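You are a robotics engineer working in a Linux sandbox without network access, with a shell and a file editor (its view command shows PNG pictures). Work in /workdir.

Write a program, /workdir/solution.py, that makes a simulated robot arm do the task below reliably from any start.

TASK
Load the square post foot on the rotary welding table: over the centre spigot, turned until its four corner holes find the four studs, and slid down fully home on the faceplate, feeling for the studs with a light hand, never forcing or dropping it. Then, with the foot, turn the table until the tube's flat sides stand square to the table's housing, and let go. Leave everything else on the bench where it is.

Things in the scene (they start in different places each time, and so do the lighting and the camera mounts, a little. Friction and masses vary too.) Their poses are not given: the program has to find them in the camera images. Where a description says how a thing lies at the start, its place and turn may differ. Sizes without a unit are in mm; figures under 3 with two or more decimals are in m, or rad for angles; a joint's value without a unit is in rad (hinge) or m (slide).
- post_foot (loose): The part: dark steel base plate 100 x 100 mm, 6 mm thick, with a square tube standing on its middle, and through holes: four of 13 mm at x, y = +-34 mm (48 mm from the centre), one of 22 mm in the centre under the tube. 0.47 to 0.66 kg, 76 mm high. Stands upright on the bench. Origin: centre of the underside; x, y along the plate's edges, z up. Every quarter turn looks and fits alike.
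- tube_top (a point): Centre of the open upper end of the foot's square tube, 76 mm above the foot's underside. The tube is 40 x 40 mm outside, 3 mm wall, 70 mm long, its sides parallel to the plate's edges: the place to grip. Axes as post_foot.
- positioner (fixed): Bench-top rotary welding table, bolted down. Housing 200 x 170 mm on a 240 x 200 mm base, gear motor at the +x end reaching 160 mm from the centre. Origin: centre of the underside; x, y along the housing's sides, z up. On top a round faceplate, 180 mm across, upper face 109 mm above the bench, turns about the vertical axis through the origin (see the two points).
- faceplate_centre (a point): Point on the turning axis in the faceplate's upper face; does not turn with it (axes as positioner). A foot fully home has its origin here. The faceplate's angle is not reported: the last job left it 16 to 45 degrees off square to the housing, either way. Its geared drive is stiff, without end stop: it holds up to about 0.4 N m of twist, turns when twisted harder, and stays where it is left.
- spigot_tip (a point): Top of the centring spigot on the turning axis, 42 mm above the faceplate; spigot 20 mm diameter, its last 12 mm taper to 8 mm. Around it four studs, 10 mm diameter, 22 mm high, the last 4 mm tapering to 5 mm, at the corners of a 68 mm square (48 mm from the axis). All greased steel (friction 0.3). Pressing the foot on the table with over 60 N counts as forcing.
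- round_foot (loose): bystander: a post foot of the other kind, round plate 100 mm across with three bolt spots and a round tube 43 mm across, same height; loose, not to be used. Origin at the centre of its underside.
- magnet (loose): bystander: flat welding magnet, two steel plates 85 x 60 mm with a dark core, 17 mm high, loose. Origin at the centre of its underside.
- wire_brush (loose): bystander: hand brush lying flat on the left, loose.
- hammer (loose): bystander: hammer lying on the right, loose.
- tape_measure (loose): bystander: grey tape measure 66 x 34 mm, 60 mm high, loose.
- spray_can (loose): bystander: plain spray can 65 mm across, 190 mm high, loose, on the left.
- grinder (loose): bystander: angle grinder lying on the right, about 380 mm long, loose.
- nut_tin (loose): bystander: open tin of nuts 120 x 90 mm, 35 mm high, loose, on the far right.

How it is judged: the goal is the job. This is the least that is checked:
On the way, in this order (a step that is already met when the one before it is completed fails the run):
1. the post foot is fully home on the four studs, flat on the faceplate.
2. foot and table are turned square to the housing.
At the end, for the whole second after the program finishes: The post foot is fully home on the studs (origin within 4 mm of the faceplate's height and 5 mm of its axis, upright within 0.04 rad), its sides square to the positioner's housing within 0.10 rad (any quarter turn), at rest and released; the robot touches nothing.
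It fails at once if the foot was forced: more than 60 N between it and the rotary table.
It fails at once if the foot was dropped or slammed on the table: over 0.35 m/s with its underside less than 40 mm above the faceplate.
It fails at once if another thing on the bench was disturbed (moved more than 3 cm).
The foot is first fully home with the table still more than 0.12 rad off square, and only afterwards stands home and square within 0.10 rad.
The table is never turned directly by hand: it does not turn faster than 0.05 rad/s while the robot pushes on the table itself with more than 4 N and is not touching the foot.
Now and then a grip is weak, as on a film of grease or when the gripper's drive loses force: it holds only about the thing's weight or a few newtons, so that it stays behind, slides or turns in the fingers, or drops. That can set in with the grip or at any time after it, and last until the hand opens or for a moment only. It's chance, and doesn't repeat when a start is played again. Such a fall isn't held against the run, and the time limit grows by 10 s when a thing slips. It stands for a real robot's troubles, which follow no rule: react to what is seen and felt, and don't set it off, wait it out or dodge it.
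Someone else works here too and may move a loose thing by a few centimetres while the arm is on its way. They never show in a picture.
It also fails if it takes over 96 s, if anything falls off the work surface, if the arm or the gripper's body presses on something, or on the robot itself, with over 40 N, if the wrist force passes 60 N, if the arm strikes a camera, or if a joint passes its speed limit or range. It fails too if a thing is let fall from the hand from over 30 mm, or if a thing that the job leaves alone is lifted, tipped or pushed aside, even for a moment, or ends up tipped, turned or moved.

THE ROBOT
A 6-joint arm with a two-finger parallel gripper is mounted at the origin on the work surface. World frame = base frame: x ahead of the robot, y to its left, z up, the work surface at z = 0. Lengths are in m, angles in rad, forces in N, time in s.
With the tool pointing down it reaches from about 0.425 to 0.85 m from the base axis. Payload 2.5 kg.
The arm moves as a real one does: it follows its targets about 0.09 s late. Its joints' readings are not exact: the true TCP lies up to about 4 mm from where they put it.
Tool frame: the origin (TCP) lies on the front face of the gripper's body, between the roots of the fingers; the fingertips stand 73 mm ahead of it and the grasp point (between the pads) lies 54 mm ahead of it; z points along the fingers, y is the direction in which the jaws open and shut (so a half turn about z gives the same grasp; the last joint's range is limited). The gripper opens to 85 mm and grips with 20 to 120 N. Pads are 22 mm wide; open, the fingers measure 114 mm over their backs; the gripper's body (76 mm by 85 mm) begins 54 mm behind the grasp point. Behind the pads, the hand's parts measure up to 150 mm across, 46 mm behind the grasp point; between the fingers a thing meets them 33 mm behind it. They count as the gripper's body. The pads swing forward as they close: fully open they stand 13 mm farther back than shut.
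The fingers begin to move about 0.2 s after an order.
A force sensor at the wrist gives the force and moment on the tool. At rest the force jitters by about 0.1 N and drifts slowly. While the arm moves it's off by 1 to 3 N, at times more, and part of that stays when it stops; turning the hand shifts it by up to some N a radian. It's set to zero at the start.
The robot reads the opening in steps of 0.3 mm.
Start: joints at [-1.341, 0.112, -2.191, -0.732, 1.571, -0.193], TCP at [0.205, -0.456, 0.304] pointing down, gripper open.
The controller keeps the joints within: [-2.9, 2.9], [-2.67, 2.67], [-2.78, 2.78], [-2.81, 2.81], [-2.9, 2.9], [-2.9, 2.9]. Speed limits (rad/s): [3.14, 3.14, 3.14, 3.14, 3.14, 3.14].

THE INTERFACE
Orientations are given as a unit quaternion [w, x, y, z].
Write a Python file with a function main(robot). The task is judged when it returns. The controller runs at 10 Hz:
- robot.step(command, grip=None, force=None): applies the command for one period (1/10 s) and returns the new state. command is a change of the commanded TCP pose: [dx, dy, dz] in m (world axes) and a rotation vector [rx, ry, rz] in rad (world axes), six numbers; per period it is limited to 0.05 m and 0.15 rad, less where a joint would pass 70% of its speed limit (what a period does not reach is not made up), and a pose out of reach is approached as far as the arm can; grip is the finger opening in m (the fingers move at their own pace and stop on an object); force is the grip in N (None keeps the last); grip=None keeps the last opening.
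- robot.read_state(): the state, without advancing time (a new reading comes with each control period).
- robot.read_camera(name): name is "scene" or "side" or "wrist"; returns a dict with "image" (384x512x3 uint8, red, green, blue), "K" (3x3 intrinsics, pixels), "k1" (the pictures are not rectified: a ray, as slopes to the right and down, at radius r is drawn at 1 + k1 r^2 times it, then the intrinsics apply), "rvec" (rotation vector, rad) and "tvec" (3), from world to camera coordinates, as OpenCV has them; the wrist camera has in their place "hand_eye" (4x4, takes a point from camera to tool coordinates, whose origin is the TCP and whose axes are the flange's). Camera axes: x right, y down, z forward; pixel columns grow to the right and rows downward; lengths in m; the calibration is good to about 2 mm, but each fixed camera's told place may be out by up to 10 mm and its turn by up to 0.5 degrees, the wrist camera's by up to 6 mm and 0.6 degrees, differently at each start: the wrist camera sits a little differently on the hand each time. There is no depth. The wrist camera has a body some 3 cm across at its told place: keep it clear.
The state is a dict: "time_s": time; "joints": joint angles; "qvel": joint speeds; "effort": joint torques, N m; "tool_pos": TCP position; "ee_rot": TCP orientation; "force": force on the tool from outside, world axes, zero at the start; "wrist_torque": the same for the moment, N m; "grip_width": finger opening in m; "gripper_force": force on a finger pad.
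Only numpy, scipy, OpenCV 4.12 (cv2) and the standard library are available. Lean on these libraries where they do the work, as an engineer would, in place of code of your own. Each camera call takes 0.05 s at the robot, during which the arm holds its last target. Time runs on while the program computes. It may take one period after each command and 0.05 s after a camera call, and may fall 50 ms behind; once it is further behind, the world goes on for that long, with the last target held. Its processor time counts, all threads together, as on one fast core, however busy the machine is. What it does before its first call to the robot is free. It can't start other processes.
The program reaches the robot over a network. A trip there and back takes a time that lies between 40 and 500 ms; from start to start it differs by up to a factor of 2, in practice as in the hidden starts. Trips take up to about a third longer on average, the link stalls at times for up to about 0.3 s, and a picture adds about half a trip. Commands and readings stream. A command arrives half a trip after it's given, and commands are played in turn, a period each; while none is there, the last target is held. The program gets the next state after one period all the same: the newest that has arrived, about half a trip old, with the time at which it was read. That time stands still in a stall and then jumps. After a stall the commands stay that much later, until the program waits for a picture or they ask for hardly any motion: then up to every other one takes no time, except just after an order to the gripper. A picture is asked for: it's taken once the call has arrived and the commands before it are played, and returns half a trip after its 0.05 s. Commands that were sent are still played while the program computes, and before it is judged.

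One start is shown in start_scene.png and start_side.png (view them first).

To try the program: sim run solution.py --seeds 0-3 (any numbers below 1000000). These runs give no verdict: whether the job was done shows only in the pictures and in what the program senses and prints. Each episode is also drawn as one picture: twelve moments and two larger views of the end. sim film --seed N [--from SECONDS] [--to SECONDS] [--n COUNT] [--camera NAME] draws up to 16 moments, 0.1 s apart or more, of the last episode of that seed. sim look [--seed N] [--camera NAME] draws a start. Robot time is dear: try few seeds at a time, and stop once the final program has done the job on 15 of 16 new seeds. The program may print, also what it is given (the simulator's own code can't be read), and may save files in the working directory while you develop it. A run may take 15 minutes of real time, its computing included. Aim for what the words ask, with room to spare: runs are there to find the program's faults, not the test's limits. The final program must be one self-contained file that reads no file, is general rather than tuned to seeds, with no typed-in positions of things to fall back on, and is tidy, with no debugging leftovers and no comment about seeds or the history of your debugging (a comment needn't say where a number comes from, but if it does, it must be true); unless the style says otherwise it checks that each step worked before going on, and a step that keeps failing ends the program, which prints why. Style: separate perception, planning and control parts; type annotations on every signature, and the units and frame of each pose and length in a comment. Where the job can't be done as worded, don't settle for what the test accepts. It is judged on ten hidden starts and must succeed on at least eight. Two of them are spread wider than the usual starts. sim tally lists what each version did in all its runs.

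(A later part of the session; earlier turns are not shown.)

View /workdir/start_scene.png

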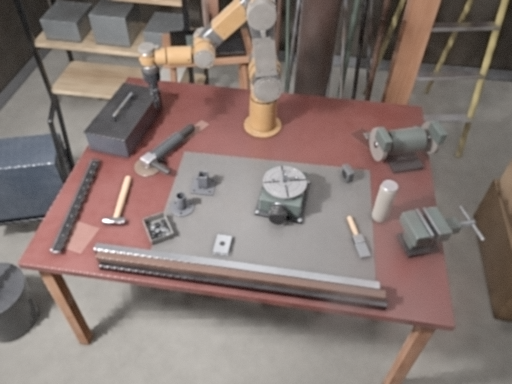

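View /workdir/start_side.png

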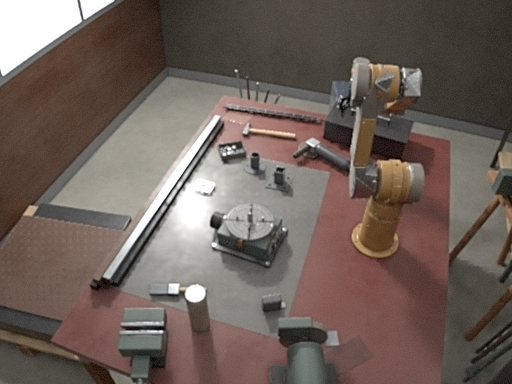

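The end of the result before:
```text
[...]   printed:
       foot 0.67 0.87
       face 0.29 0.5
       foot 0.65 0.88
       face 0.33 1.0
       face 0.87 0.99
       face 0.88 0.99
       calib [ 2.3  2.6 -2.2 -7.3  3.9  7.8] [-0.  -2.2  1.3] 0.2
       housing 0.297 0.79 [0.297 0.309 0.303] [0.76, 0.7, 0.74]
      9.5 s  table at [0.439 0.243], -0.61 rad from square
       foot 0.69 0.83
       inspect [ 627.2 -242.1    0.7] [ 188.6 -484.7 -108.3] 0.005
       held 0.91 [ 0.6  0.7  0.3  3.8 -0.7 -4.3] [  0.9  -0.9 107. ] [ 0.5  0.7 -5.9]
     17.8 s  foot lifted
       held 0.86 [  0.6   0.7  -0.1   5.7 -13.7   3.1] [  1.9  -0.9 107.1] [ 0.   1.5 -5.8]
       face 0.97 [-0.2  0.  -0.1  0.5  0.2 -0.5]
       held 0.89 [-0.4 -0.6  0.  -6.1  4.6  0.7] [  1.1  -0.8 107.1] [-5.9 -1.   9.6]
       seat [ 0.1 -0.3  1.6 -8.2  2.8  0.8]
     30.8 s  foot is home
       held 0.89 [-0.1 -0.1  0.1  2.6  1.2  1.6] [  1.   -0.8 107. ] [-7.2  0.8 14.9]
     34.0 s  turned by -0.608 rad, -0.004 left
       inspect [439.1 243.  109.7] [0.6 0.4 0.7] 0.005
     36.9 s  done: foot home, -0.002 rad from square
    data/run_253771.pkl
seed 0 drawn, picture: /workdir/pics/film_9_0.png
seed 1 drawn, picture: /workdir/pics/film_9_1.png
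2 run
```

View /workdir/pics/film_9_1.png

```bash
cd /workdir; sed -i "s/n='data.*; print(n)/n='data\/run_%d.pkl'%int(L.shots[0][0]['image'].sum()); print(n)/" c_dev.py; cat > t3.py <<'E'
import pickle,sys,numpy as np
np.set_printoptions(suppress=True,linewidth=200)
st,sh=pickle.load(open(sys.argv[1],'rb'))
for c,g,f,s in st:
    if float(sys.argv[2])<s['time_s']<float(sys.argv[3]): print('%.2f'%s['time_s'],(c*1e3).round(2),g,(s['tool_pos']*1e3).round(2),s['force'].round(1),s['wrist_torque'].round(2),round(s['grip_width']*1e3,1),round(s['gripper_force'],1))
E
python3 t3.py data/run_253771.pkl 22.5 35; cat > t4.py <<'E'
import pickle,sys,numpy as np,cv2
st,sh=pickle.load(open(sys.argv[1],'rb'))
im=[cv2.putText(c['image'][...,::-1].copy(),'%.1f'%s['time_s'],(5,20),0,.7,(0,255,255),2) for c,s in sh][int(sys.argv[2]):][:16]
im+=[im[0]*0]*(-len(im)%4)
cv2.imwrite('m.png',np.vstack([np.hstack(im[i:i+4]) for i in range(0,len(im),4)]))
E
python3 t4.py data/run_253771.pkl 0
```

View /workdir/m.png

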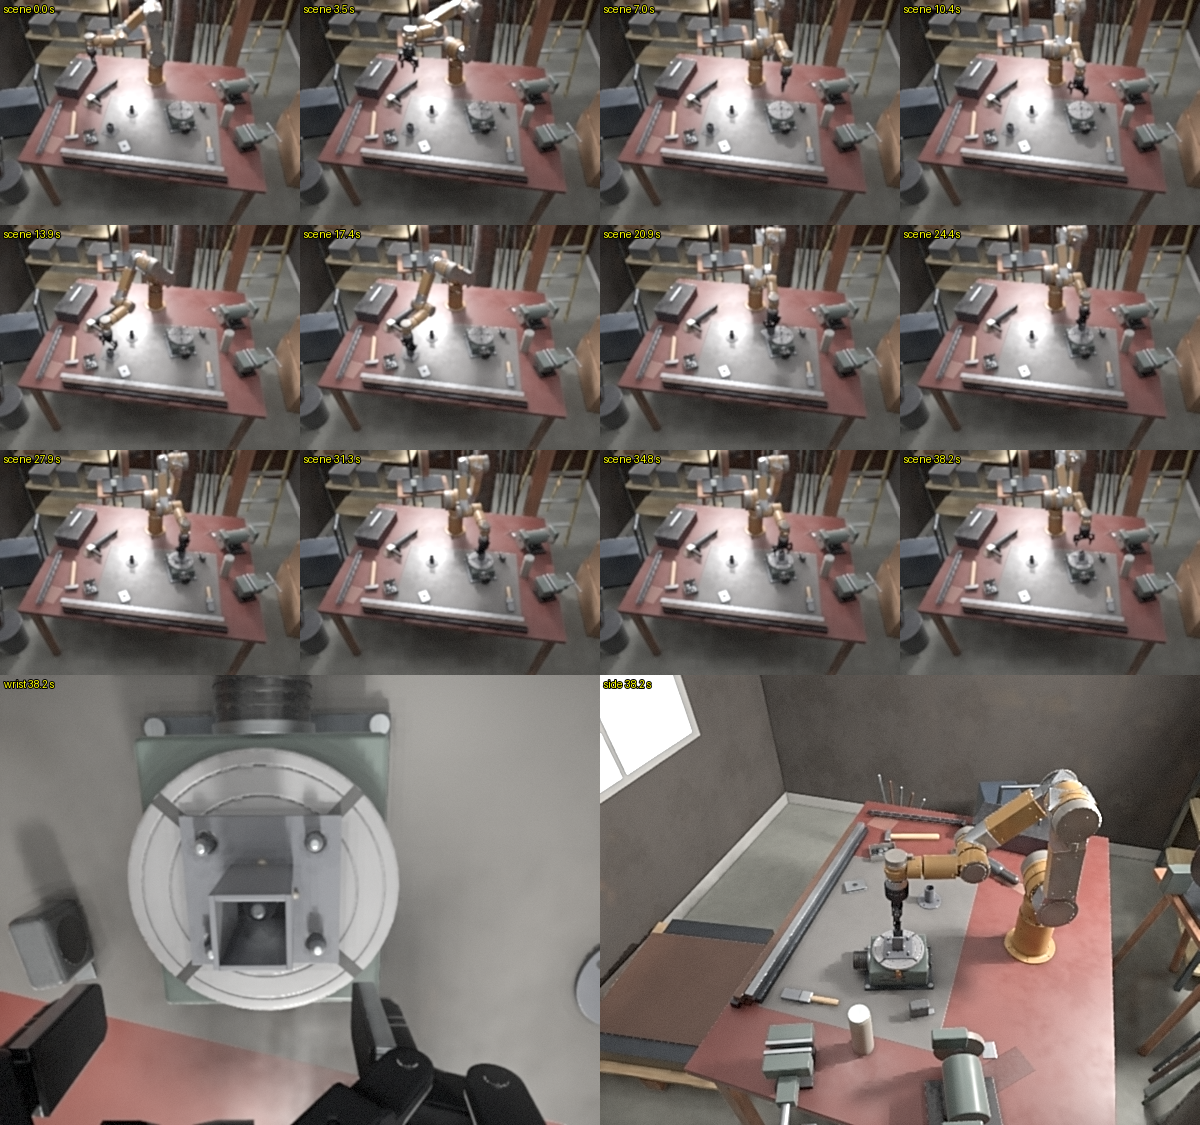

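```text
22.71 [ 0.03 -0.02 -0.94 -0.17  0.61 -0.18] None [437.88 242.49 281.68] [ 0.   1.5 -5.9] [0.04 0.01 0.02] 39.4 61.4
22.82 [ 0.08 -0.04 -2.64 -0.49  1.72 -0.49] None [437.88 242.49 281.68] [ 0.   1.5 -5.9] [0.02 0.03 0.01] 39.4 61.4
22.92 [ 0.11 -0.06 -3.81 -0.7   2.48 -0.71] None [438.04 242.58 281.75] [ 0.   1.5 -5.3] [0.03 0.03 0.03] 39.4 61.4
23.02 [ 0.12 -0.07 -4.23 -0.78  2.75 -0.79] None [438.19 242.57 279.42] [ 0.1  1.7 -5.4] [0.02 0.01 0.03] 39.4 61.4
23.12 [ 0.11 -0.06 -3.81 -0.7   2.48 -0.71] None [438.   242.51 274.99] [-0.3  1.5 -6.2] [0.01 0.01 0.01] 39.4 61.4
23.23 [ 0.08 -0.04 -2.64 -0.49  1.72 -0.49] None [438.04 242.53 270.14] [ 0.4  1.4 -5.9] [ 0.04 -0.01  0.03] 39.4 61.4
23.32 [ 0.03 -0.02 -0.94 -0.17  0.61 -0.18] None [438.05 242.62 266.48] [-0.2  1.6 -5.8] [ 0.05 -0.01  0.03] 39.4 61.4
23.42 [0. 0. 0. 0. 0. 0.] None [438.08 242.61 263.66] [ 0.   1.8 -6. ] [ 0.06 -0.03  0.03] 39.4 61.4
23.52 [0. 0. 0. 0. 0. 0.] None [438.25 242.44 262.59] [ 0.2  1.6 -6. ] [ 0.06 -0.02  0.03] 39.4 61.4
23.62 [0. 0. 0. 0. 0. 0.] None [438.43 242.41 262.72] [ 0.   1.6 -5.5] [ 0.04 -0.03  0.01] 39.4 61.4
23.72 [0. 0. 0. 0. 0. 0.] None [438.43 242.3  262.65] [-0.1  1.5 -6. ] [0.02 0.01 0.02] 39.4 61.4
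23.82 [0. 0. 0. 0. 0. 0.] None [438.51 242.27 262.72] [ 0.3  1.5 -5.7] [ 0.05 -0.05  0.01] 39.4 61.4
23.92 [0. 0. 0. 0. 0. 0.] None [438.49 242.24 262.68] [-0.   1.5 -5.8] [ 0.05 -0.    0.01] 39.4 61.4
24.02 [0. 0. 0. 0. 0. 0.] None [438.5  242.22 262.68] [ 0.1  1.7 -5.9] [ 0.03 -0.    0.03] 39.4 61.4
24.11 [0. 0. 0. 0. 0. 0.] None [438.44 242.2  262.62] [ 0.   1.6 -5.9] [ 0.03 -0.    0.02] 39.4 61.4
24.19 [0. 0. 0. 0. 0. 0.] None [438.41 242.18 262.58] [-0.   1.6 -5.8] [ 0.04 -0.01  0.01] 39.4 61.4
24.32 [ 0.   0.  -1.2  0.   0.   0. ] None [438.42 242.19 262.58] [-0.   1.4 -5.9] [ 0.04 -0.    0.02] 39.4 61.4
24.42 [ 0.   0.  -1.2  0.   0.   0. ] None [438.42 242.19 262.6 ] [ 0.   1.7 -5.8] [ 0.04 -0.01  0.04] 39.4 61.4
24.52 [ 0.   0.  -1.2  0.   0.   0. ] None [438.53 242.23 262.09] [ 0.4  1.8 -5.8] [ 0.06 -0.03  0.03] 39.4 61.4
24.62 [ 0.   0.  -0.4  0.   0.   0. ] None [438.36 242.19 260.53] [-0.1  1.7 -6.1] [ 0.04 -0.    0.02] 39.4 61.4
24.71 [ 0.   0.  -0.4  0.   0.   0. ] None [438.38 242.17 259.33] [ 0.1  1.8 -5.9] [ 0.04 -0.02  0.02] 39.4 61.4
24.82 [ 0.   0.  -0.4  0.   0.   0. ] None [438.35 242.17 258.55] [-0.1  1.6 -5.9] [ 0.03 -0.01  0.03] 39.4 61.4
24.91 [ 0.   0.  -0.4  0.   0.   0. ] None [438.48 242.2  258.4 ] [ 0.1  1.5 -5.8] [ 0.03 -0.01  0.03] 39.4 61.4
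25.02 [ 0.   0.  -0.4  0.   0.   0. ] None [438.45 242.24 257.97] [ 0.1  1.5 -5.8] [ 0.05 -0.01  0.03] 39.4 61.4
25.12 [ 0.   0.  -0.4  0.   0.   0. ] None [438.43 242.23 257.5 ] [ 0.1  1.5 -5.8] [ 0.04 -0.02  0.01] 39.4 61.4
25.22 [ 0.   0.  -0.4  0.   0.   0. ] None [438.44 242.23 257.14] [ 0.1  1.7 -5.7] [ 0.04 -0.03  0.03] 39.4 61.4
25.31 [ 0.   0.  -0.4  0.   0.   0. ] None [438.43 242.24 256.76] [ 0.2  1.5 -5.7] [ 0.04 -0.03  0.03] 39.4 61.4
25.41 [ 0.   0.  -0.4  0.   0.   0. ] None [438.43 242.23 256.35] [ 0.1  1.6 -5.8] [ 0.05 -0.02  0.03] 39.4 61.4
25.50 [ 0.   0.  -0.4  0.   0.   0. ] None [438.43 242.23 255.98] [-0.   1.5 -5.9] [ 0.04 -0.02  0.03] 39.4 61.4
25.61 [ 0.   0.  -0.4  0.   0.   0. ] None [438.43 242.23 255.55] [ 0.1  1.7 -5.7] [ 0.05 -0.02  0.03] 39.4 61.4
25.72 [ 0.   0.  -1.2  0.   0.   0. ] None [438.43 242.23 255.11] [ 0.1  1.6 -5.9] [ 0.04 -0.02  0.02] 39.4 61.4
25.82 [ 0.   0.  -1.2  0.   0.   0. ] None [438.44 242.24 254.71] [-0.1  1.6 -5.7] [ 0.04 -0.01  0.02] 39.4 61.4
25.92 [ 0.   0.  -1.2  0.   0.   0. ] None [438.52 242.25 253.82] [ 0.2  1.6 -5.7] [ 0.04 -0.02  0.02] 39.4 61.4
26.02 [ 0.   0.  -1.2  0.   0.   0. ] None [438.39 242.22 252.38] [ 0.   1.5 -5.8] [ 0.05 -0.02  0.01] 39.4 61.4
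26.11 [ 0.   0.  -1.2  0.   0.   0. ] None [438.41 242.23 251.29] [ 0.2  1.4 -5.8] [ 0.05 -0.01  0.01] 39.4 61.4
26.21 [ 0.   0.  -1.2  0.   0.   0. ] None [438.44 242.23 250.13] [ 0.3  1.6 -5.9] [ 0.03 -0.02  0.03] 39.4 61.4
26.30 [ 0.   0.  -1.2  0.   0.   0. ] None [438.44 242.23 249.04] [ 0.1  1.4 -5.8] [ 0.03 -0.02  0.02] 39.4 61.4
26.43 [ 0.   0.  -1.2  0.   0.   0. ] None [438.47 242.25 247.59] [ 0.1  1.5 -5.7] [ 0.07 -0.06 -0.  ] 39.4 61.4
26.52 [ 0.   0.  -1.2  0.   0.   0. ] None [438.62 242.32 246.71] [ 0.7  1.8 -5.6] [ 0.11 -0.12  0.02] 39.4 61.4
26.62 [ 0.   0.  -1.2  0.   0.   0. ] None [438.64 242.34 245.54] [ 0.8  2.  -5.6] [ 0.16 -0.21  0.03] 39.4 61.4
26.73 [ 0.   0.  -1.2  0.   0.   0. ] None [438.64 242.35 244.24] [ 0.8  2.1 -5.2] [ 0.19 -0.25  0.02] 39.4 61.4
26.80 [ 0.   0.  -1.2  0.   0.   0. ] None [438.63 242.35 243.34] [ 0.9  2.  -5. ] [ 0.22 -0.3   0.03] 39.4 61.5
26.80 [ 0.   0.  -1.2  0.   0.   0. ] None [438.63 242.35 243.34] [ 0.9  2.  -5. ] [ 0.22 -0.3   0.03] 39.4 61.5
27.02 [ 0.   0.  -0.4  0.   0.   0. ] None [438.6  242.34 240.64] [ 1.9  2.7 -5.1] [ 0.29 -0.47  0.03] 39.4 61.5
27.11 [ 0.   0.  -0.4  0.   0.   0. ] None [438.61 242.36 240.17] [ 1.2  2.3 -4.7] [ 0.26 -0.34  0.01] 39.4 61.5
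27.22 [ 0.   0.  -0.4  0.   0.   0. ] None [438.59 242.32 239.15] [ 2.   2.6 -4.9] [ 0.33 -0.5   0.02] 39.4 61.5
27.32 [ 0.   0.  -0.4  0.   0.   0. ] None [438.58 242.32 238.69] [ 2.   2.8 -4.8] [ 0.34 -0.5   0.02] 39.4 61.5
27.41 [ 0.   0.  -0.4  0.   0.   0. ] None [438.58 242.31 238.38] [ 2.   3.  -4.7] [ 0.38 -0.51  0.03] 39.4 61.5
27.51 [ 0.   0.  -0.4  0.   0.   0. ] None [438.58 242.3  237.97] [ 2.2  2.9 -4.5] [ 0.39 -0.55  0.03] 39.4 61.6
27.62 [ 0.   0.  -0.4  0.   0.   0. ] None [438.57 242.3  237.52] [ 2.4  3.1 -4.5] [ 0.41 -0.58  0.03] 39.4 61.6
27.72 [ 0.   0.  -0.4  0.   0.   0. ] None [438.57 242.29 237.11] [ 2.4  3.2 -4.5] [ 0.45 -0.62  0.03] 39.4 61.6
27.82 [ 0.   0.  -0.4  0.   0.   0. ] None [438.56 242.29 236.7 ] [ 2.5  3.2 -4.2] [ 0.47 -0.65  0.02] 39.4 61.6
27.92 [ 0.   0.  -0.4  0.   0.   0. ] None [438.55 242.29 236.29] [ 2.6  3.4 -4.4] [ 0.48 -0.68  0.02] 39.4 61.6
28.02 [ 0.   0.  -0.4  0.   0.   0. ] None [438.55 242.28 235.88] [ 2.8  3.5 -4.2] [ 0.48 -0.71  0.02] 39.4 61.6
28.12 [ 0.01  0.   -1.2   0.    0.    0.  ] None [438.54 242.28 235.43] [ 3.   3.5 -4.2] [ 0.52 -0.75  0.03] 39.4 61.6
28.22 [ 0.01  0.01 -1.2   0.    0.    0.  ] None [438.54 242.28 235.06] [ 3.1  3.8 -4.2] [ 0.51 -0.76  0.03] 39.4 61.7
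28.32 [ 0.01  0.01 -1.2   0.    0.    0.  ] None [438.53 242.28 234.43] [ 3.1  3.3 -4.1] [ 0.52 -0.71  0.01] 39.4 61.7
28.41 [ 0.01  0.   -1.2   0.    0.    0.  ] None [438.53 242.27 233.3 ] [ 3.3  3.4 -4.2] [ 0.54 -0.79  0.02] 39.4 61.7
28.51 [ 0.01  0.01 -1.2   0.    0.    0.  ] None [438.55 242.25 232.03] [ 3.4  3.6 -3.7] [ 0.59 -0.77  0.03] 39.4 61.7
28.62 [ 0.01  0.01 -1.2   0.    0.    0.  ] None [438.56 242.22 230.61] [ 3.1  3.6 -4.2] [ 0.59 -0.81  0.03] 39.4 61.7
28.72 [ 0.01  0.01 -1.2   0.    0.    0.  ] None [438.56 242.22 229.5 ] [ 3.1  3.7 -3.9] [ 0.6  -0.8   0.03] 39.4 61.7
28.82 [ 0.01  0.01 -1.2   0.    0.    0.  ] None [438.56 242.22 228.29] [ 3.2  3.8 -4. ] [ 0.6  -0.81  0.01] 39.4 61.7
28.91 [ 0.01  0.01 -1.2   0.    0.    0.  ] None [438.57 242.21 227.19] [ 3.1  3.8 -4. ] [ 0.61 -0.79  0.03] 39.4 61.7
29.01 [ 0.01  0.01 -1.2   0.    0.    0.  ] None [438.57 242.21 225.98] [ 3.4  4.1 -3.9] [ 0.62 -0.79  0.01] 39.4 61.7
29.11 [ 0.02  0.01 -1.2   0.    0.    0.  ] None [438.57 242.21 224.77] [ 3.3  4.  -4.2] [ 0.61 -0.79  0.01] 39.4 61.7
29.22 [ 0.01  0.01 -1.2   0.    0.    0.  ] None [438.58 242.21 223.45] [ 2.9  4.  -4.1] [ 0.62 -0.76  0.03] 39.4 61.7
29.32 [ 0.01  0.01 -1.2   0.    0.    0.  ] None [438.58 242.21 222.24] [ 3.   3.8 -4. ] [ 0.6  -0.74  0.02] 39.4 61.7
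29.42 [ 0.01  0.01 -0.4   0.    0.    0.  ] None [438.59 242.21 221.02] [ 3.  4. -4.] [ 0.6  -0.76  0.03] 39.4 61.7
29.52 [ 0.01  0.01 -0.4   0.    0.    0.  ] None [438.59 242.21 219.81] [ 3.   3.9 -4.1] [ 0.59 -0.74  0.02] 39.4 61.7
29.62 [ 0.01  0.01 -0.4   0.    0.    0.  ] None [438.6  242.2  218.83] [ 3.1  3.9 -4.1] [ 0.64 -0.77  0.01] 39.4 61.7
29.73 [ 0.01  0.01 -0.4   0.    0.    0.  ] None [438.61 242.2  218.41] [ 2.9  3.8 -4. ] [ 0.62 -0.71  0.02] 39.4 61.7
29.82 [ 0.01  0.01 -0.4   0.    0.    0.  ] None [438.61 242.2  218.08] [ 2.7  3.7 -4.2] [ 0.58 -0.69  0.01] 39.4 61.7
29.92 [ 0.01  0.   -0.4   0.    0.    0.  ] None [438.61 242.22 217.8 ] [ 0.2  2.7 -1.3] [ 0.4  -0.27  0.02] 39.4 62.1
30.01 [ 0.   0.  -0.4  0.   0.   0. ] None [438.65 242.22 217.69] [-3.4  1.5  3. ] [0.11 0.33 0.03] 39.4 62.6
30.11 [-0.   -0.   -0.08  0.    0.    0.  ] None [438.86 242.23 217.61] [-4.8  0.5  5.5] [0.01 0.53 0.07] 39.4 62.8
30.22 [-0.03 -0.01 -0.02  0.    0.    0.  ] None [439.15 242.27 217.53] [-5.8 -0.5  8.3] [-0.1   0.76  0.1 ] 39.4 63.0
30.32 [-0.04 -0.02  0.05  0.    0.    0.  ] None [439.3  242.29 217.48] [-6.4 -1.1  9.8] [-0.15  0.94  0.13] 39.4 63.3
30.43 [0. 0. 0. 0. 0. 0.] None [439.32 242.3  217.48] [-6.2 -1.3  9.8] [-0.15  0.94  0.12] 39.4 63.3
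30.52 [0. 0. 0. 0. 0. 0.] None [439.31 242.29 217.47] [-6.  -1.1  9.5] [-0.12  0.89  0.12] 39.4 63.3
30.89 [-0.  -0.   0.  -0.   0.  -3.4] None [439.31 242.29 217.47] [-5.9 -0.9  9.6] [-0.1   0.87  0.12] 39.4 63.3
31.00 [ -0.    -0.01   0.    -0.     0.   -10.12] None [439.31 242.29 217.47] [-5.8 -1.   9.5] [-0.12  0.86  0.11] 39.4 63.3
31.11 [ -0.01  -0.02   0.     0.     0.   -16.61] None [439.34 242.37 217.45] [-3.4  0.7  6.6] [0.16 0.31 0.18] 39.4 63.2
31.18 [ -0.01  -0.02   0.    -0.     0.   -22.74] None [439.3  242.51 217.43] [-2.1  2.3  4.9] [ 0.42 -0.02  0.19] 39.4 62.9
31.30 [  0.01  -0.01   0.    -0.     0.   -28.35] None [439.19 242.84 217.39] [-1.2  4.5  3.3] [ 0.83 -0.24  0.29] 39.4 62.7
31.41 [  0.03   0.01   0.    -0.     0.   -33.33] None [439.19 242.7  217.38] [-2.9  2.4  6.4] [0.52 0.14 0.42] 39.4 63.0
31.50 [ -0.    -0.02   0.    -0.     0.   -37.57] None [439.18 242.71 217.38] [-3.3  2.4  6.8] [0.52 0.22 0.46] 39.4 63.0
31.61 [ -0.01  -0.03   0.    -0.    -0.   -40.97] None [439.17 242.72 217.38] [-3.3  1.7  6.8] [0.4  0.27 0.47] 39.4 63.0
31.72 [ -0.02  -0.03   0.    -0.     0.   -43.45] None [439.17 242.73 217.38] [-3.6  1.3  7.8] [0.32 0.29 0.47] 39.4 63.1
31.81 [ -0.02  -0.04  -0.    -0.    -0.   -44.97] None [439.16 242.73 217.37] [-3.7  0.9  8.3] [0.23 0.34 0.48] 39.4 63.2
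31.89 [ -0.03  -0.04  -0.    -0.     0.   -45.47] None [439.17 242.71 217.37] [-3.9  1.   9.1] [0.18 0.42 0.46] 39.4 63.2
32.01 [ -0.03  -0.04   0.    -0.     0.   -44.97] None [439.18 242.68 217.36] [-5.2  0.7 10.4] [0.11 0.57 0.4 ] 39.4 63.4
32.10 [ -0.03  -0.04   0.    -0.     0.   -43.45] None [439.18 242.67 217.35] [-5.6  0.7 10.8] [0.05 0.66 0.44] 39.4 63.5
32.21 [ -0.03  -0.03   0.    -0.     0.   -40.97] None [439.18 242.65 217.35] [-6.6  0.3 12. ] [-0.06  0.8   0.44] 39.4 63.8
32.31 [ -0.03  -0.03   0.    -0.    -0.   -37.57] None [439.18 242.64 217.34] [-7.1  0.3 12.9] [-0.14  0.94  0.46] 39.4 63.8
32.41 [ -0.03  -0.03   0.    -0.     0.   -33.33] None [439.17 242.61 217.33] [-6.9  0.9 13.1] [-0.16  0.88  0.45] 39.4 63.9
32.51 [ -0.02  -0.02   0.    -0.     0.   -28.35] None [439.16 242.59 217.32] [-7.   0.5 13.7] [-0.19  0.91  0.44] 39.4 63.9
32.61 [ -0.02  -0.02   0.    -0.    -0.   -22.74] None [439.16 242.57 217.31] [-7.1  0.5 13.8] [-0.22  0.89  0.43] 39.4 64.0
32.71 [ -0.01  -0.01   0.    -0.     0.   -16.61] None [439.15 242.55 217.31] [-7.3  0.6 14.3] [-0.22  0.89  0.43] 39.4 64.0
32.82 [ -0.01  -0.01   0.    -0.     0.   -10.12] None [439.15 242.54 217.31] [-7.   1.1 14.4] [-0.25  0.88  0.41] 39.4 64.1
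32.91 [-0.  -0.   0.  -0.   0.  -3.4] None [439.14 242.53 217.3 ] [-7.  1. 15.] [-0.25  0.85  0.41] 39.4 64.1
33.02 [0. 0. 0. 0. 0. 0.] None [439.14 242.53 217.3 ] [-7.3  0.8 15.1] [-0.27  0.87  0.38] 39.4 64.1
33.11 [0. 0. 0. 0. 0. 0.] None [439.14 242.52 217.3 ] [-7.2  0.8 14.9] [-0.28  0.85  0.41] 39.4 64.1
33.22 [0. 0. 0. 0. 0. 0.] None [439.14 242.52 217.29] [-7.2  0.9 14.9] [-0.27  0.88  0.41] 39.4 64.1
33.32 [0. 0. 0. 0. 0. 0.] None [439.14 242.52 217.3 ] [-7.2  0.9 14.7] [-0.27  0.87  0.41] 39.4 64.1
33.42 [0. 0. 0. 0. 0. 0.] None [439.14 242.52 217.3 ] [-7.2  0.9 14.9] [-0.28  0.87  0.41] 39.4 64.1
33.51 [0. 0. 0. 0. 0. 0.] None [439.14 242.52 217.29] [-7.2  0.9 14.9] [-0.27  0.87  0.42] 39.4 64.1
33.61 [0. 0. 0. 0. 0. 0.] None [439.14 242.52 217.3 ] [-7.3  0.8 15. ] [-0.29  0.86  0.41] 39.4 64.1
33.69 [0. 0. 0. 0. 0. 0.] None [439.14 242.52 217.29] [-7.2  0.9 14.8] [-0.27  0.85  0.41] 39.4 64.1
33.82 [0. 0. 0. 0. 0. 0.] None [439.14 242.52 217.3 ] [-7.2  0.9 14.9] [-0.28  0.87  0.41] 39.4 64.1
34.16 [0. 0. 0. 0. 0. 0.] 0.085 [439.14 242.52 217.3 ] [-7.2  0.8 14.9] [-0.28  0.86  0.39] 39.4 64.1
34.24 [0. 0. 0. 0. 0. 0.] None [439.14 242.52 217.3 ] [-7.3  0.8 15. ] [-0.29  0.86  0.41] 39.4 64.1
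34.36 [0. 0. 0. 0. 0. 0.] None [439.14 242.52 217.29] [-7.3  0.9 14.9] [-0.28  0.86  0.42] 39.4 64.1
34.45 [0. 0. 0. 0. 0. 0.] None [437.67 241.34 214.67] [-0.3  0.5 -1.1] [-0.03  0.04  0.03] 50.2 0.0
34.55 [0. 0. 0. 0. 0. 0.] None [437.84 241.5  215.04] [0.6 0.9 0.3] [-0.   -0.01  0.01] 64.6 0.0
34.65 [0. 0. 0. 0. 0. 0.] None [437.99 241.63 215.3 ] [0.7 1.1 1.1] [ 0.02 -0.04  0.01] 78.4 0.0
34.75 [0. 0. 0. 0. 0. 0.] None [437.79 241.62 215.13] [ 0.2  1.  -0. ] [ 0.02 -0.01  0.01] 85.0 0.0
34.85 [0.   0.   3.46 0.   0.   0.  ] None [437.84 241.66 215.45] [0.2 1.  0. ] [ 0.02 -0.    0.02] 85.0 0.0
34.94 [0.   0.   9.84 0.   0.   0.  ] None [437.9  241.68 215.71] [0.7 1.1 0.3] [ 0.01 -0.03  0.02] 85.0 0.0
```

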